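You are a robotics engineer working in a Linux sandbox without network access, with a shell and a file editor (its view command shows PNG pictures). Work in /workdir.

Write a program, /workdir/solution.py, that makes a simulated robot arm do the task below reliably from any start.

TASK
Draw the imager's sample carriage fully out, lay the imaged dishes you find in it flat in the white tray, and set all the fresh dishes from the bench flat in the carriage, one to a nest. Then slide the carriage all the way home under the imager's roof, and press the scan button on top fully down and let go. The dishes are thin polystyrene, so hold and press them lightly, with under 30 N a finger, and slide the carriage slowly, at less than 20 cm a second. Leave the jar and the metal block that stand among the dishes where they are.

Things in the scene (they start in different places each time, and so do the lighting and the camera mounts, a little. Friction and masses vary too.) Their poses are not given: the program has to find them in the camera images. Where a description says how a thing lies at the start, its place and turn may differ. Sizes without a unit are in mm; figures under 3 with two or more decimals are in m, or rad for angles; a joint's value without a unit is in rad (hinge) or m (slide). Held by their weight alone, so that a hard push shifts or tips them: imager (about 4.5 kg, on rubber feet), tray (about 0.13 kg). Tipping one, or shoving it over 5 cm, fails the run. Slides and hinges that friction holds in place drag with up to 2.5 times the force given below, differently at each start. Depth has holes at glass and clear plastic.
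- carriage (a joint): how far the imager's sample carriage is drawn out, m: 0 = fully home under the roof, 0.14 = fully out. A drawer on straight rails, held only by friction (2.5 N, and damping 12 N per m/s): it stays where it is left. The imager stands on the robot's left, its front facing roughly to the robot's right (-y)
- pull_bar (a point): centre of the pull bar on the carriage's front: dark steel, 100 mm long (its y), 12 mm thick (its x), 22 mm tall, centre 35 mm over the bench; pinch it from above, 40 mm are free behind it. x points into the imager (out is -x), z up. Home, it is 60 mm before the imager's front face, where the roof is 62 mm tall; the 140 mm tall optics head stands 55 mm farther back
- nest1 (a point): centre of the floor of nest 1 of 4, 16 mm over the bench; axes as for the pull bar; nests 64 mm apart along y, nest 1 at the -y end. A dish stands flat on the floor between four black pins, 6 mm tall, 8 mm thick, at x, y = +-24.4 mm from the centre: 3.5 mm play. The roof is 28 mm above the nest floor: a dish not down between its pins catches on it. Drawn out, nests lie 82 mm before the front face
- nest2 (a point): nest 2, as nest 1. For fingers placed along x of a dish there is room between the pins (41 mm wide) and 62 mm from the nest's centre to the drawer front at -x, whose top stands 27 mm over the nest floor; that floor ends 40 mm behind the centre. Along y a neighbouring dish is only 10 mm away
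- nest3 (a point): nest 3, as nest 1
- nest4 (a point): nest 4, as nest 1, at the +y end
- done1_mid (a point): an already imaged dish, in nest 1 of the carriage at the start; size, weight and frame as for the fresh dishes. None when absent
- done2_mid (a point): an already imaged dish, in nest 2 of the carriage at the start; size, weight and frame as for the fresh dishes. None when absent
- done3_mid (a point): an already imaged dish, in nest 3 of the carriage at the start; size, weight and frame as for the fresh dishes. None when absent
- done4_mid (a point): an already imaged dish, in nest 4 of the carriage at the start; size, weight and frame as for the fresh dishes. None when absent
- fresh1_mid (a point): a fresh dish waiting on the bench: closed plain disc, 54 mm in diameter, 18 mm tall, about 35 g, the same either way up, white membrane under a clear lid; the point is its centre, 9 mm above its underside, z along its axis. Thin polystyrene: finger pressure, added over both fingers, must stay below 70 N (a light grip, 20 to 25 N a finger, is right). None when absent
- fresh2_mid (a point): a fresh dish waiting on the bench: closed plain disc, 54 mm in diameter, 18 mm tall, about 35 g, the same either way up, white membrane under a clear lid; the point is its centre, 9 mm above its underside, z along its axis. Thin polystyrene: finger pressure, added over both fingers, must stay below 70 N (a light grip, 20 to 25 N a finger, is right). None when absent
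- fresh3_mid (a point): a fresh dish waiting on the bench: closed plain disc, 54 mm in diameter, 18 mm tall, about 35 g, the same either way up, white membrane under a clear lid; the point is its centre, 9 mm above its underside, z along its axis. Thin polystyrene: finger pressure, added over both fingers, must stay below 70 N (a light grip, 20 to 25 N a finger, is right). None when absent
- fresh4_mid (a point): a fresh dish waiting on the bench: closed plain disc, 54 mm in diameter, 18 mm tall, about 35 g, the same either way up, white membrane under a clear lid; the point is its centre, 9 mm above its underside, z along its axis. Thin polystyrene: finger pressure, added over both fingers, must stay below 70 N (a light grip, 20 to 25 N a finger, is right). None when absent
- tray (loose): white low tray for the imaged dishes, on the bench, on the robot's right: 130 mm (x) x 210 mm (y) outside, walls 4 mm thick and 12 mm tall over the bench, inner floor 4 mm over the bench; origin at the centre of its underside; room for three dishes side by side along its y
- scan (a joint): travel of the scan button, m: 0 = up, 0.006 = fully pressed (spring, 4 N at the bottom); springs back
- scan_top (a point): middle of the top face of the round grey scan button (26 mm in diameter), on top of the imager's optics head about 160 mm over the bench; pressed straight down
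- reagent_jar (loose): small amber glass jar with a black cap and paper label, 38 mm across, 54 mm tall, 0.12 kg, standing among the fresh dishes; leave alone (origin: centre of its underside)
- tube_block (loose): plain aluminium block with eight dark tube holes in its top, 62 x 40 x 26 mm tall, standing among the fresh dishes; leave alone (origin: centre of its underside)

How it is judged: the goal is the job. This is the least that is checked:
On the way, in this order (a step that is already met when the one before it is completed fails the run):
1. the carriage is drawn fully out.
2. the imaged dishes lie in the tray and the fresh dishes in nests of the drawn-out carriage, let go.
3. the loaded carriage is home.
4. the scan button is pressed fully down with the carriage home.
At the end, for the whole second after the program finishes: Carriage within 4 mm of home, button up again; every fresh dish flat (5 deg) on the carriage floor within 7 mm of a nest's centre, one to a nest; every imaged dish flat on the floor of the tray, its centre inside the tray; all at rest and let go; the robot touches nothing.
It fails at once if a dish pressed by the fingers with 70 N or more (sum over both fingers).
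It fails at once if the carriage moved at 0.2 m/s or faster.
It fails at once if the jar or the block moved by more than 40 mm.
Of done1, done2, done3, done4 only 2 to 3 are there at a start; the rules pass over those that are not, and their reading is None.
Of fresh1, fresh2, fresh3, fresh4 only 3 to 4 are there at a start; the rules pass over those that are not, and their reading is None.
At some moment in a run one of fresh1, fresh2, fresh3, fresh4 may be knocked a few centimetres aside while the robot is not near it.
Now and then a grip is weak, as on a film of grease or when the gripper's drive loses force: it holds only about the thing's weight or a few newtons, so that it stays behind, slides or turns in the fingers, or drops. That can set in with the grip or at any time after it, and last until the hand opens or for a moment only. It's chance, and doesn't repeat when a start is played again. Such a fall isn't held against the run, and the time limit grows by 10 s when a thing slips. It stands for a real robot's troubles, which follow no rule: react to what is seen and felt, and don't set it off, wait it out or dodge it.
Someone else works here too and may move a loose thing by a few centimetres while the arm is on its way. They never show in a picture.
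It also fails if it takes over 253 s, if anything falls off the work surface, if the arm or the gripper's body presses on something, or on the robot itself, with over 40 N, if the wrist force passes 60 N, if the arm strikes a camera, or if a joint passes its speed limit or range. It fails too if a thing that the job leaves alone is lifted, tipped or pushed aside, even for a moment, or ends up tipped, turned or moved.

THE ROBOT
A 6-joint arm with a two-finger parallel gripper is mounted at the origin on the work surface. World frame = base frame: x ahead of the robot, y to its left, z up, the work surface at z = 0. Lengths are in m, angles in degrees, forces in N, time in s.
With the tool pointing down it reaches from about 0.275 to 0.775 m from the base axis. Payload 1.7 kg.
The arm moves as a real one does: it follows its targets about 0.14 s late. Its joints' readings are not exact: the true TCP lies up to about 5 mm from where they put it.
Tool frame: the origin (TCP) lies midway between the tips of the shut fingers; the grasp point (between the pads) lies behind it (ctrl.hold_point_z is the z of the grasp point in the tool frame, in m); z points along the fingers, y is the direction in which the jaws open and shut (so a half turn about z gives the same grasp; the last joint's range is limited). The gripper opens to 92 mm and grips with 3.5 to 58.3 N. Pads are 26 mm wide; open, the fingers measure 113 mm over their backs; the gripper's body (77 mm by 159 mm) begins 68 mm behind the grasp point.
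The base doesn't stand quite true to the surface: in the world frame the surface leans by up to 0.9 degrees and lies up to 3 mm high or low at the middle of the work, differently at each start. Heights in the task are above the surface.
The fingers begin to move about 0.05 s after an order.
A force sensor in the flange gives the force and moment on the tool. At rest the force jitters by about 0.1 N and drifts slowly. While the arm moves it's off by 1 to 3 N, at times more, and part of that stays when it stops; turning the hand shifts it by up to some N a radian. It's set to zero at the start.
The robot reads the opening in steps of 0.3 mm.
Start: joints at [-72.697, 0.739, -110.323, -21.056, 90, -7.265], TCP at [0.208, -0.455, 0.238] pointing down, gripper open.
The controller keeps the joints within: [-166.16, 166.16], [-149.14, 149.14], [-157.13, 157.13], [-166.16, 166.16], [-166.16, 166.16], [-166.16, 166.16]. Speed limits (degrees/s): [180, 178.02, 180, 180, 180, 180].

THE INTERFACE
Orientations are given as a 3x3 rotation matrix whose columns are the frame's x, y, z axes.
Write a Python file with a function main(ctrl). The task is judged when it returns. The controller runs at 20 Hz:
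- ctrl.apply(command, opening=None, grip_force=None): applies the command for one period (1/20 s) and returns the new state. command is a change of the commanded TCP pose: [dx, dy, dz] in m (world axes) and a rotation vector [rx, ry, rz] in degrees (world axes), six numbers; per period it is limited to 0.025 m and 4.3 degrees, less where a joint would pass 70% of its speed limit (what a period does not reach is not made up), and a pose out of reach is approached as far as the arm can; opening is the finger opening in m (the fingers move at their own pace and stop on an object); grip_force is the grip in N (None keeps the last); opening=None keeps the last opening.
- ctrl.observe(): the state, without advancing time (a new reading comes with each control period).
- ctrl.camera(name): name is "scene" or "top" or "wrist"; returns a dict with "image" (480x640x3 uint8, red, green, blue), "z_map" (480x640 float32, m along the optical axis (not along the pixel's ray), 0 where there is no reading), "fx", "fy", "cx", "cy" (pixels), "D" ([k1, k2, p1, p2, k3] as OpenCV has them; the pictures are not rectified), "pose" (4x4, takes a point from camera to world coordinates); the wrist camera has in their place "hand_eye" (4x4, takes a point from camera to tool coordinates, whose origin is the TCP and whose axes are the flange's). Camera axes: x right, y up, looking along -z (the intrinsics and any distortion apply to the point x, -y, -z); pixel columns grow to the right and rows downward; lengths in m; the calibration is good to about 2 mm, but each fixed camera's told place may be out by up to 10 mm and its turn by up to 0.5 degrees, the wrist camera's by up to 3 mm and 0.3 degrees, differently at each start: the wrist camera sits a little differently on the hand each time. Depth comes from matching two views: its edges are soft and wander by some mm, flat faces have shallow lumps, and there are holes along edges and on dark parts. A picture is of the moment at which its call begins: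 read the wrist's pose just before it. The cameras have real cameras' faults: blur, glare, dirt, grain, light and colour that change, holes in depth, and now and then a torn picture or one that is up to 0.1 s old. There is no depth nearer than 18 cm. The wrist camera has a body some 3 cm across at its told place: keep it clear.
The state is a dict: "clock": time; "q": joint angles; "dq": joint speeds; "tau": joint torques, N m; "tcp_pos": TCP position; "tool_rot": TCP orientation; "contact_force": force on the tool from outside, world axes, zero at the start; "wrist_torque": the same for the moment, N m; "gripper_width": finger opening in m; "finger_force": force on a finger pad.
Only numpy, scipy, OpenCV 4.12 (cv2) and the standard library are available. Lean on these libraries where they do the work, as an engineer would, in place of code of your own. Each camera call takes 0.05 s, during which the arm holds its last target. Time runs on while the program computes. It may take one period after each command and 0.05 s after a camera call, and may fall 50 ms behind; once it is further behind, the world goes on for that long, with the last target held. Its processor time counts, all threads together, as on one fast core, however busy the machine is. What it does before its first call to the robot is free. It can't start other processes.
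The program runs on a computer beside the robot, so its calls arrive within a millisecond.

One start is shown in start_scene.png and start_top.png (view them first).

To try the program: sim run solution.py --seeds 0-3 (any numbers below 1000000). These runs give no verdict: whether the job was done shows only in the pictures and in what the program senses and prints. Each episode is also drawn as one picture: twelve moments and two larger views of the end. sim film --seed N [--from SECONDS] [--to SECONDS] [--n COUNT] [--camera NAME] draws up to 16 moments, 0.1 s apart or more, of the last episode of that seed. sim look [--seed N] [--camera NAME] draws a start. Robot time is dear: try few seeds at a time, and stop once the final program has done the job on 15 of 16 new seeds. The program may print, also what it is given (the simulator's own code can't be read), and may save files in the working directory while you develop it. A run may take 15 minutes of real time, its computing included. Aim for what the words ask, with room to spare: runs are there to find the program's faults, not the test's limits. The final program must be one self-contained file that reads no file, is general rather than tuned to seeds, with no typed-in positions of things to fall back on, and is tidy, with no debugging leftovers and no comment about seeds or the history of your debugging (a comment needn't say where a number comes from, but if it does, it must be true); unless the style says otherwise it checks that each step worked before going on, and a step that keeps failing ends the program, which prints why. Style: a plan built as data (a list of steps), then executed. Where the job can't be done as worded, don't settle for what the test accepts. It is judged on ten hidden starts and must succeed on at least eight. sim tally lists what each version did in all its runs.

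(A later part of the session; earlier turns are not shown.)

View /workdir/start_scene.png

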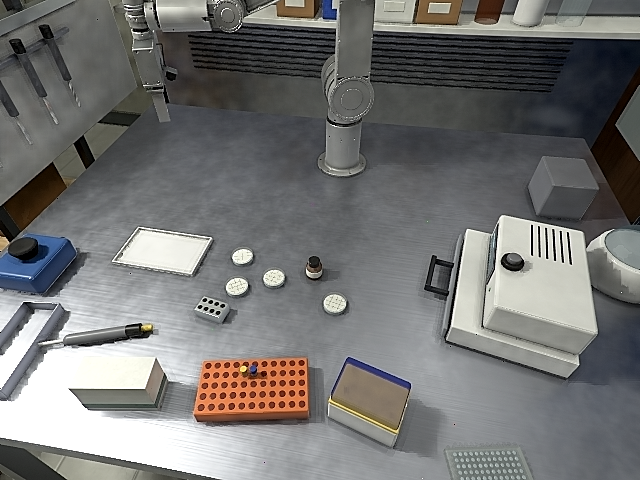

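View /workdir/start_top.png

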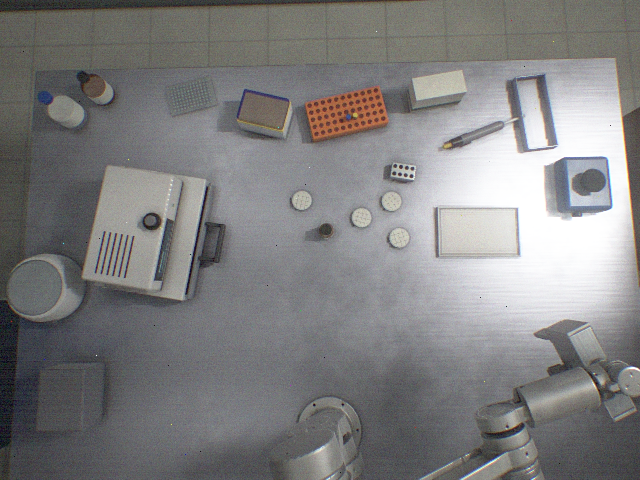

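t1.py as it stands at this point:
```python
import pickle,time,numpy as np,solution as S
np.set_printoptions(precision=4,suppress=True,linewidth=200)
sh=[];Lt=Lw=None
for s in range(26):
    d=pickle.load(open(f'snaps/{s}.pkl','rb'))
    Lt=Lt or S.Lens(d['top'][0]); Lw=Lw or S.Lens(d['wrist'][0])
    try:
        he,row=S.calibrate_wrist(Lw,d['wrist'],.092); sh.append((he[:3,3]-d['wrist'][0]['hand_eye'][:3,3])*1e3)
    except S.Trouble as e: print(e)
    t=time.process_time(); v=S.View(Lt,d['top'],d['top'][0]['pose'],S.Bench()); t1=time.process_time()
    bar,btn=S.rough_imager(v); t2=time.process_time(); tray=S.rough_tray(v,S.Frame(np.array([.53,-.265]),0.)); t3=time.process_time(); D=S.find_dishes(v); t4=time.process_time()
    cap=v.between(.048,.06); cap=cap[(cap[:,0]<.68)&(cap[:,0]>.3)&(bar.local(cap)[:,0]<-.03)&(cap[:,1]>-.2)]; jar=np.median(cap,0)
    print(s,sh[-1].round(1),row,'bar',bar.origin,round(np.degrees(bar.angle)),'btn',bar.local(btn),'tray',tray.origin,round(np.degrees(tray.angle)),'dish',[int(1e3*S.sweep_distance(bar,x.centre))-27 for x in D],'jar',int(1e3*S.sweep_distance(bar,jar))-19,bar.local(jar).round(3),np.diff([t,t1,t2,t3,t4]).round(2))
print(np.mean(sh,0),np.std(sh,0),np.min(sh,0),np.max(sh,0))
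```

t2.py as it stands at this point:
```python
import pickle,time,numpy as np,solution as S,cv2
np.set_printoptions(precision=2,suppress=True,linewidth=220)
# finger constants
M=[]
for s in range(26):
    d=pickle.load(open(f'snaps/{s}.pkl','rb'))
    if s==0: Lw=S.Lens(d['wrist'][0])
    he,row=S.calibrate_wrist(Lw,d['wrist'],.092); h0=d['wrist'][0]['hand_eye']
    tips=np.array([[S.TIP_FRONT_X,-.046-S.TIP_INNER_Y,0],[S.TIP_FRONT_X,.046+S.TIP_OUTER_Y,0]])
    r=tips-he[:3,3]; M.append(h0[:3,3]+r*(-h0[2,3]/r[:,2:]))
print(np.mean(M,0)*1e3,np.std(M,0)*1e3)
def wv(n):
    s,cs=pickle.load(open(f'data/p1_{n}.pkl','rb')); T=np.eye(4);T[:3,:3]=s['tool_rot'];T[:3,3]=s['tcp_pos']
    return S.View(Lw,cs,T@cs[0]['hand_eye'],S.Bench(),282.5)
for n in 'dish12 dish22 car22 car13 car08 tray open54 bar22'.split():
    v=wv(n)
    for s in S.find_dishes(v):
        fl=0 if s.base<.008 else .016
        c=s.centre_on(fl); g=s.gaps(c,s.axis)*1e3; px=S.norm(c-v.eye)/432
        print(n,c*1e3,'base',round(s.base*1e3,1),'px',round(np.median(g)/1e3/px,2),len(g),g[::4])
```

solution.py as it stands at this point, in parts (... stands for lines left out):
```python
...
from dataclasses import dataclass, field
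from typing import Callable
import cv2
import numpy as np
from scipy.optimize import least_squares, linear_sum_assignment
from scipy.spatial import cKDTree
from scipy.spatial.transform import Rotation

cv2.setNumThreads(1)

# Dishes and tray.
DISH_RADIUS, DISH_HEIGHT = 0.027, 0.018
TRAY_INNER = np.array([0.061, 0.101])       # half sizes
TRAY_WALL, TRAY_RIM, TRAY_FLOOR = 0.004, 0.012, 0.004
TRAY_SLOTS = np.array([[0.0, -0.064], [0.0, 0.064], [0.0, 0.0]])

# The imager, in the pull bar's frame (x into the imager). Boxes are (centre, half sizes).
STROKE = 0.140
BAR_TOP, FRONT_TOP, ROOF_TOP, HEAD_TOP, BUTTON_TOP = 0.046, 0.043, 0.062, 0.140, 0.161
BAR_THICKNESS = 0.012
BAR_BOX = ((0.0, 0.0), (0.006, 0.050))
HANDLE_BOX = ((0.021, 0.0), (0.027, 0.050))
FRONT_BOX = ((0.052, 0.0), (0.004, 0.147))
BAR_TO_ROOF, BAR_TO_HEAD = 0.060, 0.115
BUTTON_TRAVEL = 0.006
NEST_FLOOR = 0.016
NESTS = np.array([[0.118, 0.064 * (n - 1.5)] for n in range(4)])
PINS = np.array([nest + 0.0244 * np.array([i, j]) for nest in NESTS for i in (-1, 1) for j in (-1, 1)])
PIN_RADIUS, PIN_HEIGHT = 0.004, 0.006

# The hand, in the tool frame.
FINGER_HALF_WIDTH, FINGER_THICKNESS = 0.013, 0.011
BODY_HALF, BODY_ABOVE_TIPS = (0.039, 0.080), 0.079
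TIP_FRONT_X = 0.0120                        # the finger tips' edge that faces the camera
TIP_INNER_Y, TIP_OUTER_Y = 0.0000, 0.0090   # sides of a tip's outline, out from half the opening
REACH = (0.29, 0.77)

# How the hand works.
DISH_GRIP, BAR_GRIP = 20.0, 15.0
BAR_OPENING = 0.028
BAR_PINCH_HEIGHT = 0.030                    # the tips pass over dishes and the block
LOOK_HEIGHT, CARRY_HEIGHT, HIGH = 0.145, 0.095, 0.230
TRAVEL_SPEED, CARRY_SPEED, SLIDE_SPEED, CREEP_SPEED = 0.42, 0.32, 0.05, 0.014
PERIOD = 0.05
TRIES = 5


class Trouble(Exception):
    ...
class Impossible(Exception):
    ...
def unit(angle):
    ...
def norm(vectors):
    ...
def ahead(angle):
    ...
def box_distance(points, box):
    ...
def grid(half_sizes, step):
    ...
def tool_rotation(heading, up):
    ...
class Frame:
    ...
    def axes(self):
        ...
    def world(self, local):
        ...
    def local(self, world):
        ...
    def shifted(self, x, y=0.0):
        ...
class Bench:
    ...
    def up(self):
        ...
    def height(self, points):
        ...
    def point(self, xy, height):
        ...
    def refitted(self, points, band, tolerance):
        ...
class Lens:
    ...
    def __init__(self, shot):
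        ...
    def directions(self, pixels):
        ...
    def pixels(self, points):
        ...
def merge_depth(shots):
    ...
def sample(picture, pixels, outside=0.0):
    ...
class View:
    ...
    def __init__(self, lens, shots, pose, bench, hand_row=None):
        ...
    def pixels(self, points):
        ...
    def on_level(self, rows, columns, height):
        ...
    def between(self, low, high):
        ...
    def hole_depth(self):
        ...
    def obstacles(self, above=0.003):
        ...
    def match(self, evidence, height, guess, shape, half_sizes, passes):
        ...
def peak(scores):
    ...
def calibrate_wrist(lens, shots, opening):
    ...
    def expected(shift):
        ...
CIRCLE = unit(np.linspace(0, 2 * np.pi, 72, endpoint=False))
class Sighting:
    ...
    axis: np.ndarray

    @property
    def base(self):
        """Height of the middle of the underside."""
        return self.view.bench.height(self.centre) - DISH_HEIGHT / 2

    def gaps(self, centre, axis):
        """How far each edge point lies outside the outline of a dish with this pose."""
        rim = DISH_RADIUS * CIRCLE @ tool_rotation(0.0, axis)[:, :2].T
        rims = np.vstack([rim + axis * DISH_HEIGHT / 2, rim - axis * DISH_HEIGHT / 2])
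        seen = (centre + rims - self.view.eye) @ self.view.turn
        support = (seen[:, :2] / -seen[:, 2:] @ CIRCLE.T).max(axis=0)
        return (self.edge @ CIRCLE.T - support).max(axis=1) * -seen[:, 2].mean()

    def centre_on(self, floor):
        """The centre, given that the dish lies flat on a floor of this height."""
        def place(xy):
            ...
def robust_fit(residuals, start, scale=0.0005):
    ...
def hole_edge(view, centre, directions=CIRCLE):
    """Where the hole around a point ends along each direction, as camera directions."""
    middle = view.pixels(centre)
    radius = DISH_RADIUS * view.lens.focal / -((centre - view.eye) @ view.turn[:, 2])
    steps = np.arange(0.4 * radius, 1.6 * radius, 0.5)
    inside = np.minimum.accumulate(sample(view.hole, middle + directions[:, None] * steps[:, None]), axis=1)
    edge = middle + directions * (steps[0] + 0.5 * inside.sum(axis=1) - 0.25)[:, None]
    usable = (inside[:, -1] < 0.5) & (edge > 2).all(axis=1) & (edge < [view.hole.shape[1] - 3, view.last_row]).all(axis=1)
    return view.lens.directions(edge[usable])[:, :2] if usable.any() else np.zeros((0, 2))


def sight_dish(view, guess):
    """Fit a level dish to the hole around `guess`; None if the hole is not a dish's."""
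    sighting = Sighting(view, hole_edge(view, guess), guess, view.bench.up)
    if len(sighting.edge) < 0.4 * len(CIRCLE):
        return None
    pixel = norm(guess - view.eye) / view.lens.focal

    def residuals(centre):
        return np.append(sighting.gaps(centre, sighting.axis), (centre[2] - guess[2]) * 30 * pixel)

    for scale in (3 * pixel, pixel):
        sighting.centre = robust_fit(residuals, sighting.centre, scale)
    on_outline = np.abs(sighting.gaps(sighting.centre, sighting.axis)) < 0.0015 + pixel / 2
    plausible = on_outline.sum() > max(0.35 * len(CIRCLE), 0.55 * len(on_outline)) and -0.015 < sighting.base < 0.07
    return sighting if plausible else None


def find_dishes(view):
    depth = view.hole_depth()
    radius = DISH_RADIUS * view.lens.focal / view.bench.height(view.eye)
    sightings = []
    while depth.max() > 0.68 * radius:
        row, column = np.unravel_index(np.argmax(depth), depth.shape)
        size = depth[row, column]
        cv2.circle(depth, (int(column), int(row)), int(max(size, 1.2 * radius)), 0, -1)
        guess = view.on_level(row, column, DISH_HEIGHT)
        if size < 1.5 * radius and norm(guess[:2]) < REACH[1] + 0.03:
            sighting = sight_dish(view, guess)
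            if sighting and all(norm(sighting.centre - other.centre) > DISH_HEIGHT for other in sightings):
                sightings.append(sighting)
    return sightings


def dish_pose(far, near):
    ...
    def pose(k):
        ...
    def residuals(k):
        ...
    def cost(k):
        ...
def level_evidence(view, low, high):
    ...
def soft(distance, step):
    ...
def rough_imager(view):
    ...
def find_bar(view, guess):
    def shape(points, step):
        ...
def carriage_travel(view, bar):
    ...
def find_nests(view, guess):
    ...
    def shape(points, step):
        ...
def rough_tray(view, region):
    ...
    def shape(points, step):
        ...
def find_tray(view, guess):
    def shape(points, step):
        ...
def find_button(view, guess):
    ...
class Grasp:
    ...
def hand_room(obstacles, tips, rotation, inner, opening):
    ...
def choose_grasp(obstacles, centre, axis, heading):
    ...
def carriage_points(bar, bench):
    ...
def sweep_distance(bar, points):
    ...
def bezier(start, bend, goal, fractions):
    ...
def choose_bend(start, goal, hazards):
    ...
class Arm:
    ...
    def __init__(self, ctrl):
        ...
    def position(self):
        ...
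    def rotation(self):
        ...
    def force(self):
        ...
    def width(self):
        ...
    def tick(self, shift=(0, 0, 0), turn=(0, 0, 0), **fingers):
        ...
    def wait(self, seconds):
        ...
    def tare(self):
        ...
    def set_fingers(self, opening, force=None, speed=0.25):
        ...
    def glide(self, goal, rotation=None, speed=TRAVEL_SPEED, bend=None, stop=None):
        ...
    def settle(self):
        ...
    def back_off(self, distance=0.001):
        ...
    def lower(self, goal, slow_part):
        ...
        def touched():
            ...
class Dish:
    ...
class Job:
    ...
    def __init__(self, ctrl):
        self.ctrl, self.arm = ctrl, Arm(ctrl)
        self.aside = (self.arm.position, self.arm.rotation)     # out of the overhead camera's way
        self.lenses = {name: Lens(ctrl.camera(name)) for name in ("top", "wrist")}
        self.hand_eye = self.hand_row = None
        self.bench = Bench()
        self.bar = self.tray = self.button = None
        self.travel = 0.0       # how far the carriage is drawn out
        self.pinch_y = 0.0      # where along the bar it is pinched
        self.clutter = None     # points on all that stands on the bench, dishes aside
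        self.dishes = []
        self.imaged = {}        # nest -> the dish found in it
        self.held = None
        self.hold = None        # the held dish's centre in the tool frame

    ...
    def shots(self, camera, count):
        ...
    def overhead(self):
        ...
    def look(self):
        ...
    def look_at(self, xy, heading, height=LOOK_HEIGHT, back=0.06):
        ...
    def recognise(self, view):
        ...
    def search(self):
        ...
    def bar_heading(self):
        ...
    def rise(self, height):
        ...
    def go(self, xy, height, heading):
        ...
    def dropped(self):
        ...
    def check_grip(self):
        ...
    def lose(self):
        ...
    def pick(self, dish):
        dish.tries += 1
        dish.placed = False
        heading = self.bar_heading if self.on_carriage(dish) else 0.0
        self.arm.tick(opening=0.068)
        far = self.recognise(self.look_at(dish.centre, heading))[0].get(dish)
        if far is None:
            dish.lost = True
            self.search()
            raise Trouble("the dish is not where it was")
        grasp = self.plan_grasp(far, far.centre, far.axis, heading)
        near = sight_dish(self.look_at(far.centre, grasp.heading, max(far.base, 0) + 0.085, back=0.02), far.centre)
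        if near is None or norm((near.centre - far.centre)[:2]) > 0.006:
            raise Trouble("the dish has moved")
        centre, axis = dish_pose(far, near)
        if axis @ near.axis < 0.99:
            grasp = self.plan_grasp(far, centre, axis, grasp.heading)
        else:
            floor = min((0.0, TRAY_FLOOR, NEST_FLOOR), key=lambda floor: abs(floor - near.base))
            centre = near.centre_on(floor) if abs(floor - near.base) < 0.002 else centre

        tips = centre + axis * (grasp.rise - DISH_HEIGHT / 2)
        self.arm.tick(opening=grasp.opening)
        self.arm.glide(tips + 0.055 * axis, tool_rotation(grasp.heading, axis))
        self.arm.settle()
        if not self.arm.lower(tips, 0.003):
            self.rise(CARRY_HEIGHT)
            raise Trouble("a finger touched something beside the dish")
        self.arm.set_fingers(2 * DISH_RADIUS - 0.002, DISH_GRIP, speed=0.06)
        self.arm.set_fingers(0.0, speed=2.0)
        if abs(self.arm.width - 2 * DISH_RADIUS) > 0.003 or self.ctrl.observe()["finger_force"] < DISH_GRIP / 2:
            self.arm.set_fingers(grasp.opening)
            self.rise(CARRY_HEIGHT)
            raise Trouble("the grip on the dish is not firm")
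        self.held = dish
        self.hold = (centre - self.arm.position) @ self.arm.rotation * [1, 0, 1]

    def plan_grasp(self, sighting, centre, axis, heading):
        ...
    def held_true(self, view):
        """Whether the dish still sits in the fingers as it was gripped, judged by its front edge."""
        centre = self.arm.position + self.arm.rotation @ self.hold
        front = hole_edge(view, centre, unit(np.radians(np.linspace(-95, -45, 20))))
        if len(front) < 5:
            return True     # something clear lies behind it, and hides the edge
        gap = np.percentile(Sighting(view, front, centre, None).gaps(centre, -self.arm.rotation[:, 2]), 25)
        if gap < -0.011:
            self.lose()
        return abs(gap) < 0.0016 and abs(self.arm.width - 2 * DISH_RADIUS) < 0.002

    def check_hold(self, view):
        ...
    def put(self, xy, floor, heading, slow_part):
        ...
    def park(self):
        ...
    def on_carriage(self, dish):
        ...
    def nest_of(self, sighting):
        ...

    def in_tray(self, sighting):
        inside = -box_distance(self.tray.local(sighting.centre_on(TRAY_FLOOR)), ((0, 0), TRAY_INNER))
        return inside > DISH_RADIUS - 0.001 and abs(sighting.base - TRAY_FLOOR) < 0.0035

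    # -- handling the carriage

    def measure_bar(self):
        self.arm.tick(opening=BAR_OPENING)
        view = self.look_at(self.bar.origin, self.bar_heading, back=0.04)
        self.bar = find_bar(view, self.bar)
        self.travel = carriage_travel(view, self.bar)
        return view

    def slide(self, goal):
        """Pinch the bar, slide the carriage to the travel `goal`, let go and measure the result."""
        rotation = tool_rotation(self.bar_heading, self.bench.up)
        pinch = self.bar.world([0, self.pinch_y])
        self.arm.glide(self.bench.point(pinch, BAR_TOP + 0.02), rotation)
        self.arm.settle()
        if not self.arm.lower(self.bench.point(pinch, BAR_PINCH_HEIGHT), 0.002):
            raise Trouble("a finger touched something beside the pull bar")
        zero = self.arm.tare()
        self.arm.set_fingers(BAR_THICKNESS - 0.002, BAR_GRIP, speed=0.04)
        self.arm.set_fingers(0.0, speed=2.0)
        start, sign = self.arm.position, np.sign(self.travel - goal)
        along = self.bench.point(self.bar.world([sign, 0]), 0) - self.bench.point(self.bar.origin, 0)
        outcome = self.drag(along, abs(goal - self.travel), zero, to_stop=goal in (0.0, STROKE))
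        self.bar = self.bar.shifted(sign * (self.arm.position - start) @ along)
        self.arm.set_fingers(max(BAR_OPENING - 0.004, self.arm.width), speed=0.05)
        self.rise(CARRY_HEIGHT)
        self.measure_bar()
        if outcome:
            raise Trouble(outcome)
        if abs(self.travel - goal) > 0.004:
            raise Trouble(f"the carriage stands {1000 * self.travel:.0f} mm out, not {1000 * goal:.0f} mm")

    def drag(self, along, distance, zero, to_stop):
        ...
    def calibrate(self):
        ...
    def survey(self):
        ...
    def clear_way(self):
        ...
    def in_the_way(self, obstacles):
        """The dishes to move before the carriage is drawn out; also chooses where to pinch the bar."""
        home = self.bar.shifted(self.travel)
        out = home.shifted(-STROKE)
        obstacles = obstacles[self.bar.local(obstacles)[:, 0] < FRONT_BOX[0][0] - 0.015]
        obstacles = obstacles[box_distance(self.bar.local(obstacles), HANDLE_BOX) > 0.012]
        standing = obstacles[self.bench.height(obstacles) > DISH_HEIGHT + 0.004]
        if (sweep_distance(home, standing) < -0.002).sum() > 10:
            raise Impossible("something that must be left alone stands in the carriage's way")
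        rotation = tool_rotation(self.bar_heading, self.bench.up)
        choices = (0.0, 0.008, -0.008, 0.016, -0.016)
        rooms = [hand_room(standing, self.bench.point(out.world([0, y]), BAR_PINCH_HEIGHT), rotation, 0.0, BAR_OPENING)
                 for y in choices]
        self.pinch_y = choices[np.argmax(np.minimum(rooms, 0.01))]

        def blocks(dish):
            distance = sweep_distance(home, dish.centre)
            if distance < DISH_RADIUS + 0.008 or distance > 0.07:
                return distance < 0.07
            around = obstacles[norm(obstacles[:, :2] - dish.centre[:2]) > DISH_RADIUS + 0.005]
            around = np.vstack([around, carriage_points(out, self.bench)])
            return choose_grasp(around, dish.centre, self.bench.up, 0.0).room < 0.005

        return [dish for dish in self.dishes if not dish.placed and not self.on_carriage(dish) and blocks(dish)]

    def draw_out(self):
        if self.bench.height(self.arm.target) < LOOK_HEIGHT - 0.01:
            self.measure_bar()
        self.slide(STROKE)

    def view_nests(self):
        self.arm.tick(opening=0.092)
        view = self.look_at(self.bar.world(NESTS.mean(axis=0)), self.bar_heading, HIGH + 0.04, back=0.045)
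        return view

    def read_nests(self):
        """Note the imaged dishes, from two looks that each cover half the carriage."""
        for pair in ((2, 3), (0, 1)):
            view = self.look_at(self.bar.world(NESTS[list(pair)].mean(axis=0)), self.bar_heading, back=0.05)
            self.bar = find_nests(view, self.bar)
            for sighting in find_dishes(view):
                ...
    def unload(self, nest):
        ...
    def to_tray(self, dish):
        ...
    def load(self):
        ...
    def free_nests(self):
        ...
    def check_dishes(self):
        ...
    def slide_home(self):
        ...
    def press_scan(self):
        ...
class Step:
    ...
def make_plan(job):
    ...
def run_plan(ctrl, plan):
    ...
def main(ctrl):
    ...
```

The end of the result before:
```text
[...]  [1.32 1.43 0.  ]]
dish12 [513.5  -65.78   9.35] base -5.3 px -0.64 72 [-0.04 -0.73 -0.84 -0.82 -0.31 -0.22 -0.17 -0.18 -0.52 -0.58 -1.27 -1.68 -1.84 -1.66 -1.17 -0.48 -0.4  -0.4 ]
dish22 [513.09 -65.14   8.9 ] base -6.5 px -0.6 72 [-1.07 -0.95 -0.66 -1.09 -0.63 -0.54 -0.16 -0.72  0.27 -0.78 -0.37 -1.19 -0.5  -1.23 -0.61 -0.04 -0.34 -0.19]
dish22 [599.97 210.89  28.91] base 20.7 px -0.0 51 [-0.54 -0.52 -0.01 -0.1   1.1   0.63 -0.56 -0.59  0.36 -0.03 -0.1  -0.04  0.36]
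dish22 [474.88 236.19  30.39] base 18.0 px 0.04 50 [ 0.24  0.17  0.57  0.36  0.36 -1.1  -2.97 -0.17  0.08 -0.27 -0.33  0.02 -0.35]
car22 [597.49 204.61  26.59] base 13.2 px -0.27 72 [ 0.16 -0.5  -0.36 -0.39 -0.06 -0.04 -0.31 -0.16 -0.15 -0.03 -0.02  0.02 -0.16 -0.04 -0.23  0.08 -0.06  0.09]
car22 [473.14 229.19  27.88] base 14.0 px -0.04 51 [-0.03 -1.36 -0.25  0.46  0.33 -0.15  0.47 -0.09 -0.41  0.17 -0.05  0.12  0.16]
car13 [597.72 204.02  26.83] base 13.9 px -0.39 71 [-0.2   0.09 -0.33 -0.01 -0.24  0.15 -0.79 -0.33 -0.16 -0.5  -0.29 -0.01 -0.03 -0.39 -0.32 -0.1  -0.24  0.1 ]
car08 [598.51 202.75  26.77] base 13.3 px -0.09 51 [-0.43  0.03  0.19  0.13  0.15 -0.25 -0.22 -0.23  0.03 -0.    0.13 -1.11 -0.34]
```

```bash
cd /workdir; cat >> t2.py <<'E'
T=[]
for n,xy,fl in (('dish12',(.5135,-.0658),0),('dish22',(.5135,-.0658),0),('tray',(.5135,-.0658),0),('open54',(.427,.06),0),('car13',(.5977,.204),.016),('car22',(.427,.06),0)):
    v=wv(n); g=v.bench.point(xy,fl+.009)
    dep=v.hole_depth(); p=v.pixels(g).astype(int); w=dep[max(p[1]-25,0):p[1]+25,p[0]-25:p[0]+25]; r,c=np.unravel_index(w.argmax(),w.shape)
    g=v.on_level(r+max(p[1]-25,0),c+p[0]-25,fl+.009); s=S.Sighting(v,S.hole_edge(v,g),g,v.bench.up); c=s.centre_on(fl)
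    print(n,c*1e3,(s.gaps(c,s.axis)*1e3)[::4])
    p=v.pixels(c); M=np.array([[5,0,300-5*p[0]],[0,5,300-5*p[1]]]); im=cv2.warpAffine(v.shots[0]['image'][...,::-1].copy(),M,(600,600),flags=cv2.INTER_CUBIC)
    h=cv2.warpAffine(v.hole*255,M,(600,600)); im[cv2.morphologyEx((h>127).astype(np.uint8),cv2.MORPH_GRADIENT,np.ones((2,2),np.uint8))>0]=(0,0,255)
    for dz,colr in((.009,(0,200,0)),(-.009,(255,0,0))):
        q=v.pixels(c+np.c_[.027*S.CIRCLE,np.full(72,dz)]); cv2.polylines(im,[(300+5*(q-p)).astype(np.int32)],True,colr,1)
    T.append(im)
cv2.imwrite('pics/t.png',np.vstack([np.hstack(T[:3]),np.hstack(T[3:])]))
E
python3 t2.py | tail -6
```

View /workdir/pics/t.png

```text
dish12 [513.5  -65.78   9.35] [-0.04 -0.74 -0.84 -0.83 -0.32 -0.22 -0.17 -0.19 -0.52 -0.58 -1.26 -1.68 -1.83 -1.66 -1.17 -0.47 -0.4  -0.41]
dish22 [513.08 -65.15   8.9 ] [-1.07 -0.97 -0.68 -1.09 -0.63 -0.54 -0.18 -0.7   0.27 -0.76 -0.37 -1.17 -0.51 -1.22 -0.6  -0.05 -0.34 -0.2 ]
tray [515.64 -59.55  11.17] [-0.62 -0.43 -0.19  0.18  0.47 -1.42 -2.24 -4.03 -5.   -5.16 -5.07 -3.34 -1.67  0.02  0.58  0.21 -0.15 -0.53]
open54 [421.03  69.92  12.33] [-0.87 -0.37 -0.18 -0.35  0.37  0.06 -0.71 -1.93 -3.05 -4.3  -4.98 -4.81 -3.16 -0.93  0.57  0.31 -0.18 -0.26]
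car13 [597.72 204.02  26.83] [-0.2   0.1  -0.33 -0.01 -0.24  0.15 -0.79 -0.33 -0.16 -0.49 -0.28 -0.   -0.03 -0.39 -0.32 -0.09 -0.24  0.1 ]
car22 [412.85  60.74   9.98] [-1.8  -4.1  -0.24  0.04  0.18  0.28  0.22 -0.06  0.29 -0.16 -0.35 -1.25]
```

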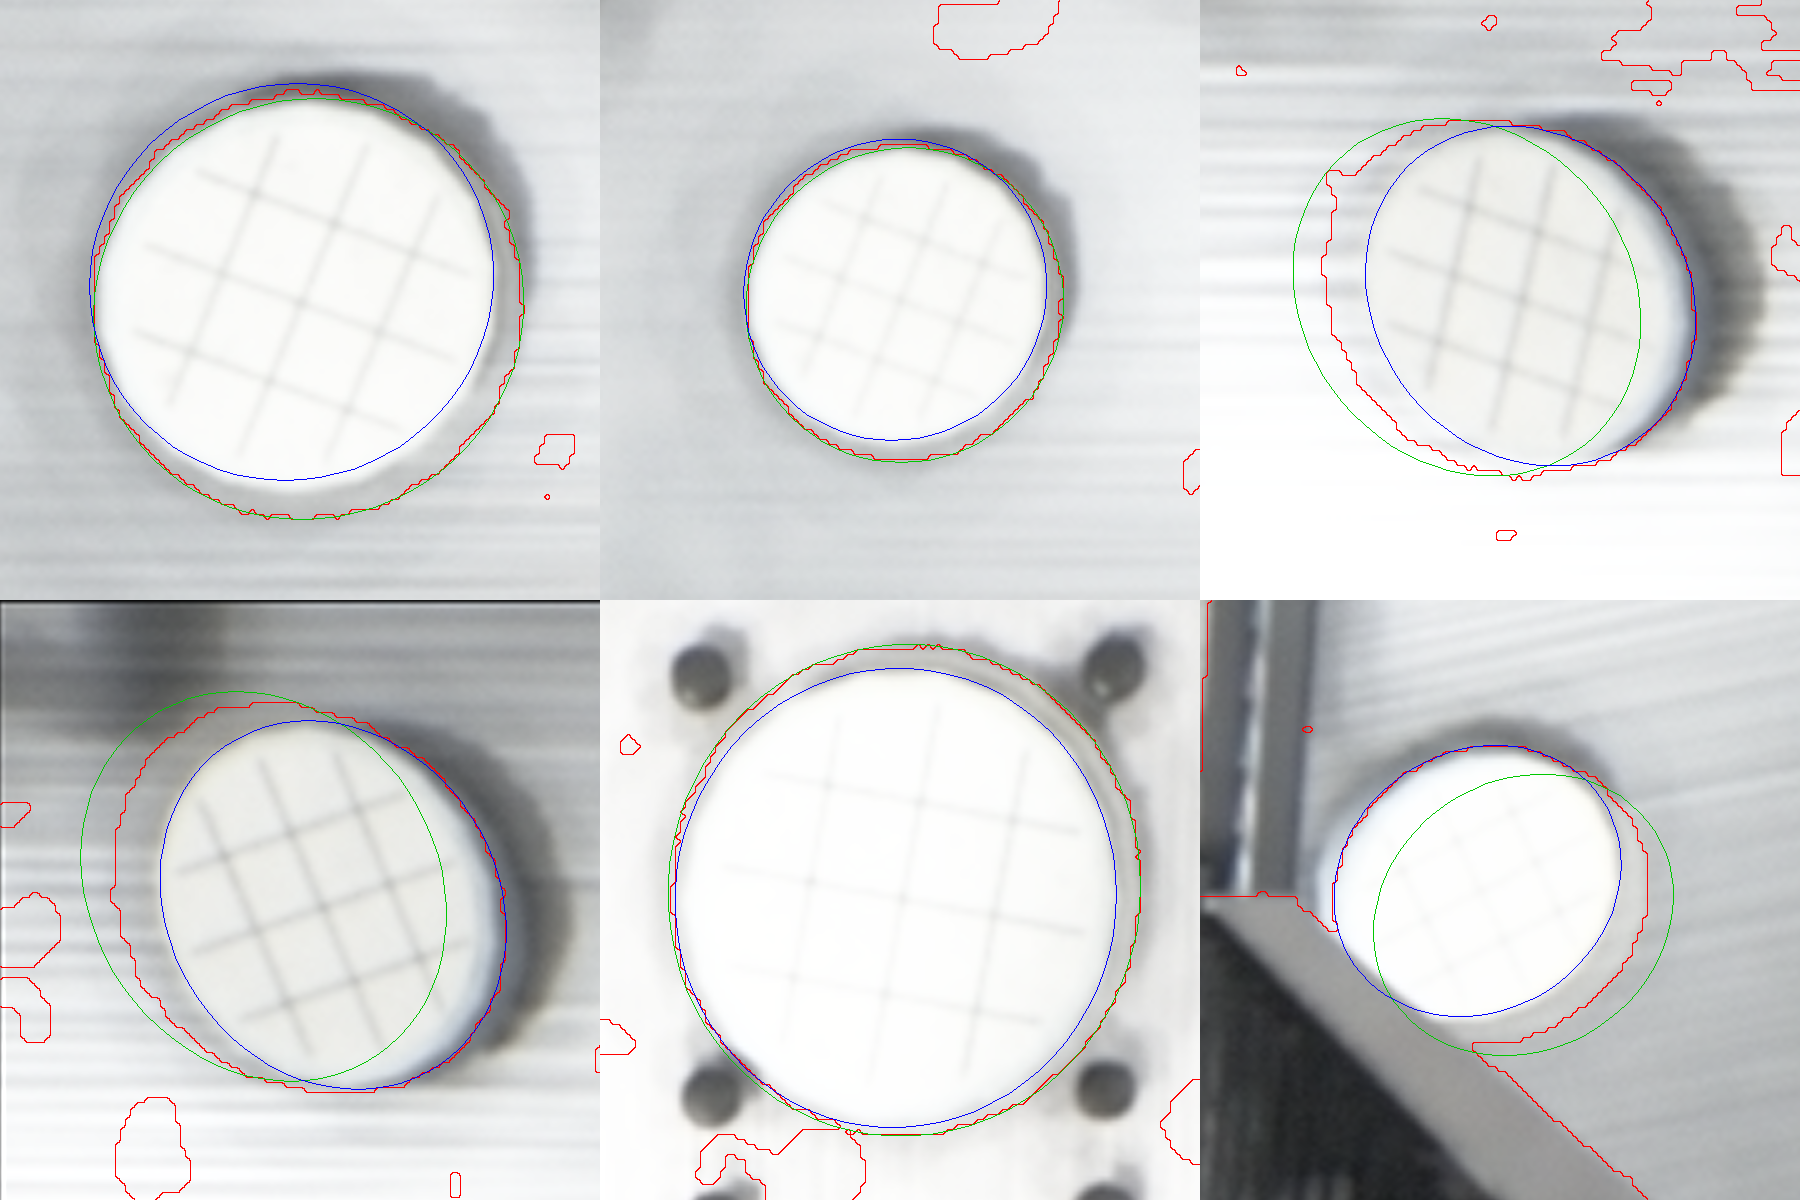

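```bash
cd /workdir; cat >> t2.py <<'E'
from scipy.optimize import least_squares
L=[]
for n,xy,fl in (('dish12',(.5135,-.0658),0),('dish22',(.5135,-.0658),0),('tray',(.5135,-.0658),0),('open54',(.427,.06),0),('car13',(.5977,.204),.016),('car22',(.5977,.204),.016),('car08',(.5977,.204),.016),('btn',(.5977,.204),.016),('bar22',(.427,.06),0)):
    v=wv(n); g=v.bench.point(xy,fl+.009)
    dep=v.hole_depth(); p=v.pixels(g).astype(int); w=dep[max(p[1]-25,0):p[1]+25,p[0]-25:p[0]+25]; r,c=np.unravel_index(w.argmax(),w.shape)
    g=v.on_level(r+max(p[1]-25,0),c+p[0]-25,fl+.013); L.append((n,v,S.hole_edge(v,g),g,fl))
def gaps(v,e,xy,fl,R,lo,hi,b):
    pts=np.vstack([v.bench.point(xy,fl+h)+R*S.CIRCLE@S.tool_rotation(0,v.bench.up)[:,:2].T for h in(lo,hi)]); seen=(pts-v.eye)@v.turn
    return ((e@S.CIRCLE.T-(seen[:,:2]/-seen[:,2:]@S.CIRCLE.T).max(0)).max(1)+b/432)*-seen[:,2].mean()*1e3
def res(k): return [gaps(v,e,k[3+2*i:5+2*i]/1e3,fl,k[0]/1e3,k[1]/1e3,.018,k[2]) for i,(n,v,e,g,fl) in enumerate(L)]
f=least_squares(lambda k:np.concatenate(res(k)),np.r_[27,7,0,np.ravel([l[3][:2]*1e3 for l in L])],loss='cauchy',f_scale=.4)
print(f.x[:3]); 
for i,r in enumerate(res(f.x)): print(L[i][0],f.x[3+2*i:5+2*i],np.median(r).round(2),r[::4])
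E
python3 t2.py | tail -10
```

```text
[26.71 10.12 -0.1 ]
dish12 [513.7  -65.77] 0.01 [ 0.35 -0.29 -0.42 -0.42  0.05  0.09  0.07 -0.   -0.38 -0.   -0.08 -0.2  -0.33 -0.41 -0.47 -0.38 -0.12 -0.04]
dish22 [513.49 -65.01] -0.04 [-0.57 -0.39 -0.06 -0.49 -0.07 -0.08  0.16 -0.5   0.29 -0.33  0.35 -0.28  0.35 -0.56 -0.28 -0.1  -0.13  0.15]
tray [515.75 -64.21] -0.11 [-0.45 -0.28 -0.22 -0.08  0.25 -0.23  0.28 -0.44 -0.6  -0.3  -0.36  0.26  0.03 -0.08  0.08 -0.03 -0.21 -0.44]
open54 [419.8   65.48] 0.09 [-0.47  0.07  0.19 -0.31  0.02 -0.26  0.34  0.39  0.42  0.16  0.15  0.08  0.09  0.17  0.31 -0.   -0.15  0.  ]
car13 [597.84 203.88] 0.01 [ 0.03  0.32 -0.06  0.26  0.05  0.45 -0.46 -0.03  0.09 -0.25 -0.07  0.18  0.16 -0.18 -0.11  0.12 -0.04  0.31]
car22 [597.62 204.54] -0.03 [ 0.44 -0.22 -0.07 -0.12  0.21  0.2  -0.1   0.02  0.    0.13  0.1   0.16 -0.03  0.13 -0.03  0.32  0.19  0.34]
car08 [597.58 203.2 ] -0.04 [-0.19 -0.07 -0.2  -0.09  0.17 -0.06  0.03 -0.04  0.1  -0.15  0.02 -0.08  0.23]
btn [596.92 204.74] -0.01 [-0.21  0.51  0.07 -0.06 -0.01  0.04  0.18  0.62  0.18  0.41 -0.16 -0.09  0.04  0.23 -0.13 -0.12  0.05  0.36]
bar22 [416.67  64.88] 0.03 [ 0.41  0.24  0.12 -0.3   0.06 -0.43 -0.19  0.03  0.09  0.18 -0.27 -0.28]
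```

```bash
cd /workdir; python3 - <<'E'
s=open('solution.py').read()
def rep(a,b):
    global s
    assert s.count(a)==1,(s.count(a),a); s=s.replace(a,b)
rep("DISH_RADIUS, DISH_HEIGHT = 0.027, 0.018\n","DISH_RADIUS, DISH_HEIGHT = 0.027, 0.018\nLID_RADIUS, LID_HEIGHT = 0.0268, 0.008      # the clear part, which makes the hole\n")
rep("TIP_FRONT_X = 0.0120 ","TIP_FRONT_X = 0.0110 ")
rep("0.0000, 0.0090   #","0.0027, 0.0083   #")
rep('''    def gaps(self, centre, axis):
        """How far each edge point lies outside the outline of a dish with this pose."""
        rim = DISH_RADIUS * CIRCLE @ tool_rotation(0.0, axis)[:, :2].T
        rims = np.vstack([rim + axis * DISH_HEIGHT / 2, rim - axis * DISH_HEIGHT / 2])
''','''    def gaps(self, centre, axis, thickness=LID_HEIGHT):
        """How far each edge point lies outside the outline of the top `thickness` of a dish with this pose."""
        top = LID_RADIUS * CIRCLE @ tool_rotation(0.0, axis)[:, :2].T + axis * DISH_HEIGHT / 2
        rims = np.vstack([top, top - axis * thickness])
''')
rep("(centre[2] - guess[2]) * 30 * pixel)","(centre[2] - guess[2]) * (500 * pixel) ** 3 / 2)")
rep("guess = view.on_level(row, column, DISH_HEIGHT)\n","guess = view.on_level(row, column, DISH_HEIGHT) - [0, 0, DISH_HEIGHT / 3]\n")
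rep("    middle = view.pixels(centre)\n","    middle = view.pixels(centre + [0, 0, DISH_HEIGHT / 3])\n")
rep(".gaps(centre, -self.arm.rotation[:, 2]), 25)",".gaps(centre, -self.arm.rotation[:, 2], DISH_HEIGHT), 25)")
rep('''    def view_nests(self):
        self.arm.tick(opening=0.092)
        view = self.look_at(self.bar.world(NESTS.mean(axis=0)), self.bar_heading, HIGH + 0.04, back=0.045)
        return view

''','')
rep('''        choices = (0.0, 0.008, -0.008, 0.016, -0.016)
        rooms = [hand_room(standing, self.bench.point(out.world([0, y]), BAR_PINCH_HEIGHT), rotation, 0.0, BAR_OPENING)
                 for y in choices]
        self.pinch_y = choices[np.argmax(np.minimum(rooms, 0.01))]
''','''        rooms = [hand_room(standing, self.bench.point(out.world([0, y]), height), rotation, 0.0, BAR_OPENING)
                 for y, height in BAR_PINCHES]
        self.pinch = BAR_PINCHES[np.argmax(np.minimum(rooms, 0.006))]
''')
rep("BAR_PINCH_HEIGHT = 0.030                    # the tips pass over dishes and the block\n","""# Where the bar may be pinched, as (y, height of the tips): above dishes and the block, and at the ends above its posts.
BAR_PINCHES = ((0.0, 0.030), (0.017, 0.030), (-0.017, 0.030), (0.040, 0.0385), (-0.040, 0.0385))
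""")
rep("self.pinch_y = 0.0      # where along the bar it is pinched","self.pinch = BAR_PINCHES[0]")
rep("pinch = self.bar.world([0, self.pinch_y])","pinch = self.bar.world([0, self.pinch[0]])")
rep("self.bench.point(pinch, BAR_PINCH_HEIGHT), 0.002","self.bench.point(pinch, self.pinch[1]), 0.002")
open('solution.py','w').write(s)
E
OPENBLAS_NUM_THREADS=1 python3 t1.py | sed 's/bar.*tray/ /' 
cat > t3.py <<'E'
import pickle,time,numpy as np,solution as S,cv2
np.set_printoptions(precision=2,suppress=True,linewidth=220)
d=pickle.load(open(f'snaps/0.pkl','rb'));Lw=S.Lens(d['wrist'][0]); he,row=S.calibrate_wrist(Lw,d['wrist'],.092)
def wv(n):
    s,cs=pickle.load(open(f'data/p1_{n}.pkl','rb')); T=np.eye(4);T[:3,:3]=s['tool_rot'];T[:3,3]=s['tcp_pos']
    return S.View(Lw,cs,T@he,S.Bench(),row)
for n in 'dish12 dish22 car22 car13 car08 tray open54 bar22'.split():
    t=time.process_time(); v=wv(n); t1=time.process_time(); D=S.find_dishes(v); t2=time.process_time(); v.obstacles()
    print(n,[(s.centre[:2]*1e3,round(s.base*1e3,1)) for s in D],np.diff([t,t1,t2,time.process_time()]))
print('bench at touch',wv('open75').bench.point([.3,-.15],0)*1e3)
for n in('bar22','bar13','bar08','car22','car13'):
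    v=wv(n); t=time.process_time(); b=S.find_bar(v,S.Frame(np.array([.52,.2346] if n[0]=='b' else[.49,.1]),np.radians(78))); print(n,b.origin*1e3,np.degrees(b.angle),S.carriage_travel(v,b)*1e3,time.process_time()-t)
for n in('car22','car13','car08','car055'):
    v=wv(n); t=time.process_time(); f=S.find_nests(v,b); print(n,f.origin*1e3,np.degrees(f.angle),f.world(S.NESTS[0])*1e3,time.process_time()-t)
t=time.process_time(); f=S.find_tray(wv('tray'),S.Frame(np.array([.44,-.30]),.3)); print(f.origin*1e3,np.degrees(f.angle),time.process_time()-t)
print(S.find_button(wv('btn'),np.array([.57,.37]))*1e3)
a,b=S.find_dishes(wv('dish22')),S.find_dishes(wv('dish12')); a=min(a,key=lambda s:S.norm(s.centre-b[0].centre)); print(S.dish_pose(a,b[0]))
E
OPENBLAS_NUM_THREADS=1 python3 t3.py
```

```text
0 [ 1.3 -1.1  0.3] 282.5   [ 0.4671 -0.343 ] 6 dish [26, 13, 122] jar 66 [-0.21  -0.106] [0.03 0.01 0.05 0.03]
1 [ 0.8  1.9 -0.2] 280.5   [ 0.477  -0.2743] 17 dish [85, 56, 149, 2] jar 8 [-0.172 -0.059] [0.03 0.01 0.04 0.04]
2 [ 1.6 -0.6 -0.1] 282.5   [ 0.4179 -0.3414] 10 dish [288, 103, 359] jar 126 [-0.236 -0.166] [0.02 0.01 0.04 0.04]
3 [-0.2 -0.6 -0.4] 278.5   [ 0.4578 -0.4014] -7 dish [207, 79, 99] jar 19 [-0.158 -0.086] [0.02 0.01 0.04 0.03]
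4 [-0.9 -0.4 -3.1] 274.5   [ 0.4871 -0.4086] -12 dish [202, -64, 168] jar 12 [-0.123 -0.088] [0.02 0.01 0.05 0.03]
5 [-2.4 -1.1 -1.8] 271.5   [ 0.5292 -0.2398] -14 dish [373, 145, 49, 109] jar 81 [-0.242 -0.077] [0.03 0.01 0.05 0.04]
6 [-0.1 -1.   1.2] 279.5   [ 0.4142 -0.3376] 2 dish [318, 245, 47, 378] jar 186 [-0.346 -0.096] [0.02 0.01 0.05 0.06]
7 [-0.   0.5 -0.1] 278.5   [ 0.5696 -0.3211] -15 dish [230, 78, 237, 190] jar 160 [-0.309 -0.127] [0.03 0.01 0.05 0.04]
8 [0.3 0.9 0.2] 279.5   [ 0.5362 -0.2657] -8 dish [252, 100, 306] jar 198 [-0.364 -0.04 ] [0.02 0.01 0.05 0.03]
9 [-0.4 -1.6  0.2] 278.5   [ 0.5255 -0.3716] 18 dish [348, 299, 145, 176] jar 91 [-0.256 -0.035] [0.02 0.01 0.05 0.04]
10 [ 1.3  1.6 -2.2] 280.5   [ 0.4223 -0.3863] 15 dish [216, 259, 112] jar 8 [-0.119 -0.096] [0.03 0.01 0.05 0.04]
11 [ 1.9 -1.2 -0.9] 282.5   [ 0.4156 -0.3739] -1 dish [53, 253, 144, 344] jar 176 [-0.281 -0.197] [0.02 0.01 0.05 0.04]
12 [-1.2  0.1  1.5] 277.5   [ 0.5109 -0.3887] 12 dish [385, 135, 2, 167] jar 151 [-0.295 -0.133] [0.02 0.01 0.04 0.03]
13 [-0.6 -1.9  1.5] 278.5   [ 0.5467 -0.3653] 3 dish [195, -10, 256, 137] jar 52 [-0.217 -0.011] [0.02 0.01 0.05 0.03]
14 [ 0.8 -0.8  0.4] 281.5   [ 0.4416 -0.3795] -2 dish [173, 196, 329] jar 75 [-0.241  0.044] [0.03 0.01 0.05 0.03]
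15 [-0.6  2.7  0.9] 278.5   [ 0.4026 -0.2812] 16 dish [147, -78, 46, -68] jar 23 [-0.188 -0.044] [0.02 0.01 0.05 0.04]
16 [1.1 0.3 1.3] 282.5   [ 0.4737 -0.2319] -4 dish [5, 234, 121] jar 55 [-0.207 -0.093] [0.02 0.01 0.05 0.03]
17 [-1.8 -0.2  1.4] 275.5   [ 0.4407 -0.2814] -2 dish [35, -22, 236] jar 58 [-0.187  0.116] [0.03 0.01 0.05 0.03]
18 [ 1.6 -0.8  1.3] 283.5   [ 0.4422 -0.3569] -17 dish [36, 176, 290] jar 83 [-0.225 -0.115] [0.02 0.01 0.06 0.03]
19 [ 0.4  1.3 -0.1] 279.5   [ 0.4125 -0.4591] -2 dish [90, 52, 174, 279] jar 11 [-0.177 -0.051] [0.02 0.01 0.05 0.04]
20 [-0.5 -0.2  0.5] 278.5   [ 0.5144 -0.396 ] -12 dish [29, 224, 240] jar 155 [-0.32  -0.063] [0.02 0.01 0.05 0.03]
21 [-1.2 -0.6  0.2] 276.5   [ 0.3867 -0.1948] -18 dish [69, 208, 236] jar 167 [-0.281 -0.179] [0.02 0.01 0.05 0.03]
22 [ 0.8 -1.  -1.8] 279.5   [ 0.5515 -0.4378] -1 dish [277, -6, 208, 111] jar 19 [-0.184 -0.012] [0.02 0.01 0.05 0.04]
23 [ 0.4 -0.7  2.2] 281.5   [ 0.3749 -0.2878] 12 dish [125, 10, 221, 287] jar 62 [-0.159 -0.193] [0.02 0.01 0.04 0.03]
24 [-2.8  2.1 -1.4] 271.5   [ 0.5035 -0.4054] -3 dish [143, 50, 245, 134] jar 34 [-0.197 -0.068] [0.02 0.01 0.04 0.03]
25 [ 0.9  1.7 -0.5] 280.5   [ 0.4793 -0.4378] 1 dish [42, 66, 258, 149] jar 157 [-0.322  0.065] [0.02 0.01 0.05 0.04]
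[ 0.0197 -0.0295  0.0242] [1.2191 1.2205 1.261 ] [-2.7757 -1.8757 -3.0869] [1.9392 2.6941 2.1945]
dish12 [(array([514.85, -64.55]), np.float64(-0.3))] [0.04 0.02 0.01]
dish22 [(array([514.64, -63.79]), np.float64(-0.4)), (array([600.32, 206.23]), np.float64(16.1)), (array([478.19, 231.77]), np.float64(14.7))] [0.04 0.04 0.01]
car22 [(array([599.01, 205.47]), np.float64(15.8)), (array([476.7, 230. ]), np.float64(14.3))] [0.02 0.02 0.01]
car13 [(array([599.26, 204.83]), np.float64(15.8))] [0.02 0.02 0.01]
car08 [(array([599.18, 204.  ]), np.float64(14.8)), (array([579.12, 315.44]), np.float64(48.1))] [0.02 0.04 0.01]
tray [(array([517.  , -62.54]), np.float64(-0.7))] [0.02 0.01 0.01]
open54 [(array([420.78,  65.84]), np.float64(1.6))] [0.02 0.01 0.01]
bar22 [] [0.02 0.   0.01]
bench at touch [ 300.   -150.     -0.52]
bar22 [511.33 244.26] 78.59770178049801 -0.17545682884843786 0.07590351000000006
bar13 [511.7  243.31] 78.73475937545301 -0.0023826181969948887 0.08350336400000002
bar08 [511.58 243.29] 78.28670634329319 0.11795120433683112 0.09243222499999981
car22 [484.8  108.12] 78.85401048511267 138.44643161314704 0.08352521599999996
car13 [484.51 108.09] 78.48639499209818 138.04619188234344 0.08103120499999994
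car22 [483.44 106.9 ] 78.58673766814168 [600.9  203.57] 0.0796848240000001
car13 [483.89 106.19] 78.6547419633716 [601.22 203.  ] 0.08131236600000014
car08 [483.78 105.56] 78.62955870293077 [601.16 202.32] 0.07638886099999986
car055 [483.73 105.44] 78.67683566175397 [601.03 202.3 ] 0.08233278500000019
[ 458.31 -339.2 ] 4.72389940224928 0.08301315900000006
[559.15 377.9  164.32]
(array([ 0.51, -0.06,  0.01]), array([ 0.01, -0.02,  1.  ]))
```

```bash
cd /workdir; python3 - <<'E'
s=open('solution.py').read()
def rep(a,b):
    global s
    assert s.count(a)==1,(s.count(a),a); s=s.replace(a,b)
rep("< 0.4 * len(CIRCLE):","< 0.5 * len(CIRCLE):")
rep("max(0.35 * len(CIRCLE), 0.55 * len(on_outline))","0.5 * len(CIRCLE)")
open('solution.py','w').write(s)
E
cat > devtail.py <<'E'

# ======== development logging (appended to a copy of solution.py)
import pickle, os
_main=main
def main(ctrl):
    np.set_printoptions(precision=1,suppress=True,linewidth=200)
    top=ctrl.camera('top'); tag='runs/%.4f_%.4f'%tuple(top['pose'][:2,3]); os.makedirs(tag,exist_ok=True); print('TAG',tag)
    for f in os.listdir(tag): os.remove(tag+'/'+f)
    now=lambda: ctrl.observe()['clock']
    def say(*a): print('      [%.1f]'%now(),*a)
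    def wrap(cls,name,after):
        f=getattr(cls,name) if cls else globals()[name]
        def g(*a,**k):
            r=f(*a,**k); after(r,*a,**k); return r
        setattr(cls,name,g) if cls else globals().__setitem__(name,g)
    def save(v,job):
        T=np.eye(4);T[:3,:3]=v.turn;T[:3,3]=v.eye
        pickle.dump(dict(shots=v.shots,pose=T,bench=(v.bench.slope,v.bench.level),row=job.hand_row if v.last_row<470 else None,s=ctrl.observe(),hold=job.hold if job.held else None),open('%s/%05.1f.pkl'%(tag,now()),'wb'))
    wrap(Job,'look',save); wrap(Job,'overhead',save)
    wrap(None,'dish_pose',lambda r,a,b: say('pose',r[0]*1e3,'tilt %.0f'%np.degrees(np.arccos(min(1,r[1]@b.axis))),'base %.1f %.1f'%(a.base*1e3,b.base*1e3),(a.centre-b.centre)[:2]*1e3))
    wrap(Job,'plan_grasp',lambda g,*a: say('grasp %.0f open %.0f rise %.1f room %.1f'%(np.degrees(g.heading),g.opening*1e3,g.rise*1e3,g.room*1e3)))
    wrap(Job,'measure_bar',lambda r,j: say('bar',j.bar.origin*1e3,'%.1f travel %.1f'%(np.degrees(j.bar.angle),j.travel*1e3),j.pinch))
    wrap(Job,'drag',lambda r,j,al,d,z,**k: say('drag',r,j.arm.position*1e3,j.arm.force-z))
    wrap(Arm,'lower',lambda r,a,g,s: say('lower',r,(a.position-g)*1e3))
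    wrap(Job,'nest_of',lambda r,j,s: say('nest',r,(j.bar.local(s.centre_on(.016))-NESTS[np.argmin(norm(NESTS-j.bar.local(s.centre)))])*1e3,'base %.1f'%(s.base*1e3)))
    wrap(Job,'in_tray',lambda r,j,s: say('tray',r,j.tray.local(s.centre_on(.004))*1e3,'base %.1f'%(s.base*1e3)))
    def ht(r,j,v):
        c=j.arm.position+j.arm.rotation@j.hold; e=hole_edge(v,c,unit(np.radians(np.linspace(-95,-45,20))))
        say('held',r,j.hold*1e3,'w %.1f'%(j.arm.width*1e3),len(e),Sighting(v,e,c,None).gaps(c,-j.arm.rotation[:,2],.018)[::4]*1e3 if len(e) else '')
    wrap(Job,'held_true',ht)
    log=[]; wrap(Arm,'tick',lambda r,a,*x,**k: log.append(dict(ctrl.observe(),cmd=a.target)))
    if 'inject' in globals(): inject(ctrl,say)
    try: _main(ctrl)
    finally: pickle.dump(log,open(tag+'/log.pk','wb'))
E
cat > dev.sh <<'E'
#!/bin/bash
# usage: dev.sh seeds [extra file]
cat solution.py devtail.py $2 > dev.py
sim run dev.py --seeds $1 > last.txt
python3 - <<'P'
import re,os,shutil
t=open('last.txt').read()
for s,tag in re.findall(r'seed (\d+): .*?TAG (\S+)',t,re.S):
    shutil.rmtree(f'runs/{s}',ignore_errors=True); os.rename(tag,f'runs/{s}')
P
cat last.txt
E
chmod +x dev.sh; mkdir -p runs; time ./dev.sh 0
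```

```text
seed 0: ran (86.37 s, 0.27 s of it while the program computed)
  peaks (forces smoothed over 0.04 s; joint_speed as a share of its limit): {'wrist_N': 17.37, 'joint_speed': 0.42}; upsets: ['fresh2 knocked at 44.5 s']
  printed:
    TAG runs/0.3625_-0.0163
       0.4 s  done: calibrate the wrist camera
       0.6 s  done: survey the bench
          [5.9] bar [511.1 243.4] 78.2 travel 0.2 (0.0, 0.03)
       6.0 s  done: clear the carriage's way
          [8.0] lower True [ 0.3 -0.2  1. ]
          [13.0] drag None [484.3 104.2  31.8] [ 5.3 12.1 -8.1]
          [14.9] bar [484.  106.7] 78.2 travel 138.0 (0.0, 0.03)
      14.9 s  done: draw the carriage out
      17.3 s  done: find the imaged dishes
          [18.1] grasp -12 open 68 rise 5.0 room 5.9
          [19.0] pose [599.  205.2  25.8] tilt 0 base 15.1 15.0 [-0.2 -0. ]
          [21.2] lower True [ 0.2 -1.1  0.5]
          [25.8] held False [-0.1 -0.  -3.5] w 53.0 20 [-1.4 -1.6 -2.2 -1.9 -2.3]
          [27.0] held False [-0.1 -0.  -3.5] w 53.0 20 [-1.2 -1.4 -1.7 -1.8 -1.7]
          [30.7] lower False [ 0.3 -0.5  1.1]
      32.3 s  try 1 to empty nest 1 into the tray failed: the dish shifted in the fingers and was set down
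          [33.3] grasp 0 open 68 rise 5.0 room 100.0
          [34.4] pose [ 307.6 -346.4    6.3] tilt 0 base -0.6 -0.9 [0.3 0.3]
          [36.6] lower True [-0.4  0.4  0.2]
          [38.9] held False [-0.1 -0.  -3.4] w 53.3 20 [-2.  -1.8 -2.5 -2.5 -2.4]
          [40.2] held False [-0.1 -0.  -3.4] w 53.3 20 [-1.4 -1.2 -1.9 -1.9 -1.7]
          [43.8] lower True [-0.1 -0.   0.3]
      45.5 s  try 2 to empty nest 1 into the tray failed: the dish shifted in the fingers and was set down
          [46.5] grasp 0 open 68 rise 5.0 room 100.0
          [47.6] pose [ 306.7 -346.5    6. ] tilt 0 base -0.9 -1.2 [0.5 0.3]
          [49.8] lower True [-0.4  0.4  0.2]
          [52.1] held False [-0.1 -0.  -3.4] w 53.3 20 [-1.9 -1.8 -2.3 -2.5 -2.4]
          [53.4] held False [-0.1 -0.  -3.4] w 53.3 20 [-1.4 -1.  -1.9 -1.9 -1.7]
          [57.0] lower True [-0.1 -0.   0.3]
      58.7 s  try 3 to empty nest 1 into the tray failed: the dish shifted in the fingers and was set down
          [59.7] grasp 0 open 68 rise 5.0 room 100.0
          [60.7] pose [ 306.9 -346.4    6.6] tilt 0 base -1.2 -0.6 [0.4 0.2]
          [63.0] lower True [-0.3  0.4  0.2]
          [65.3] held False [-0.1 -0.  -3.4] w 53.3 20 [-2.  -1.8 -2.5 -2.5 -2.4]
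          [66.5] held False [-0.1 -0.  -3.4] w 53.3 20 [-1.4 -1.2 -1.9 -1.9 -1.8]
          [70.2] lower True [-0.1 -0.   0.3]
      71.8 s  try 4 to empty nest 1 into the tray failed: the dish shifted in the fingers and was set down
          [72.9] grasp 0 open 68 rise 5.0 room 100.0
          [73.9] pose [ 306.8 -346.4    6.4] tilt 0 base -1.2 -0.9 [0.5 0.2]
          [76.2] lower True [-0.3  0.4  0.2]
          [78.5] held False [-0.1 -0.  -3.4] w 53.3 20 [-2.  -1.8 -2.4 -2.5 -2.4]
          [79.7] held False [-0.1 -0.  -3.4] w 53.3 20 [-1.4 -1.2 -1.9 -1.9 -1.8]
          [83.4] lower True [-0.1 -0.   0.3]
      85.0 s  try 5 to empty nest 1 into the tray failed: the dish shifted in the fingers and was set down
    Stopped: could not empty nest 1 into the tray in 5 tries.
seed 0 drawn, picture: /workdir/pics/film_30_0.png
1 run

real	2m27.390s
user	0m0.099s
sys	0m0.027s
```

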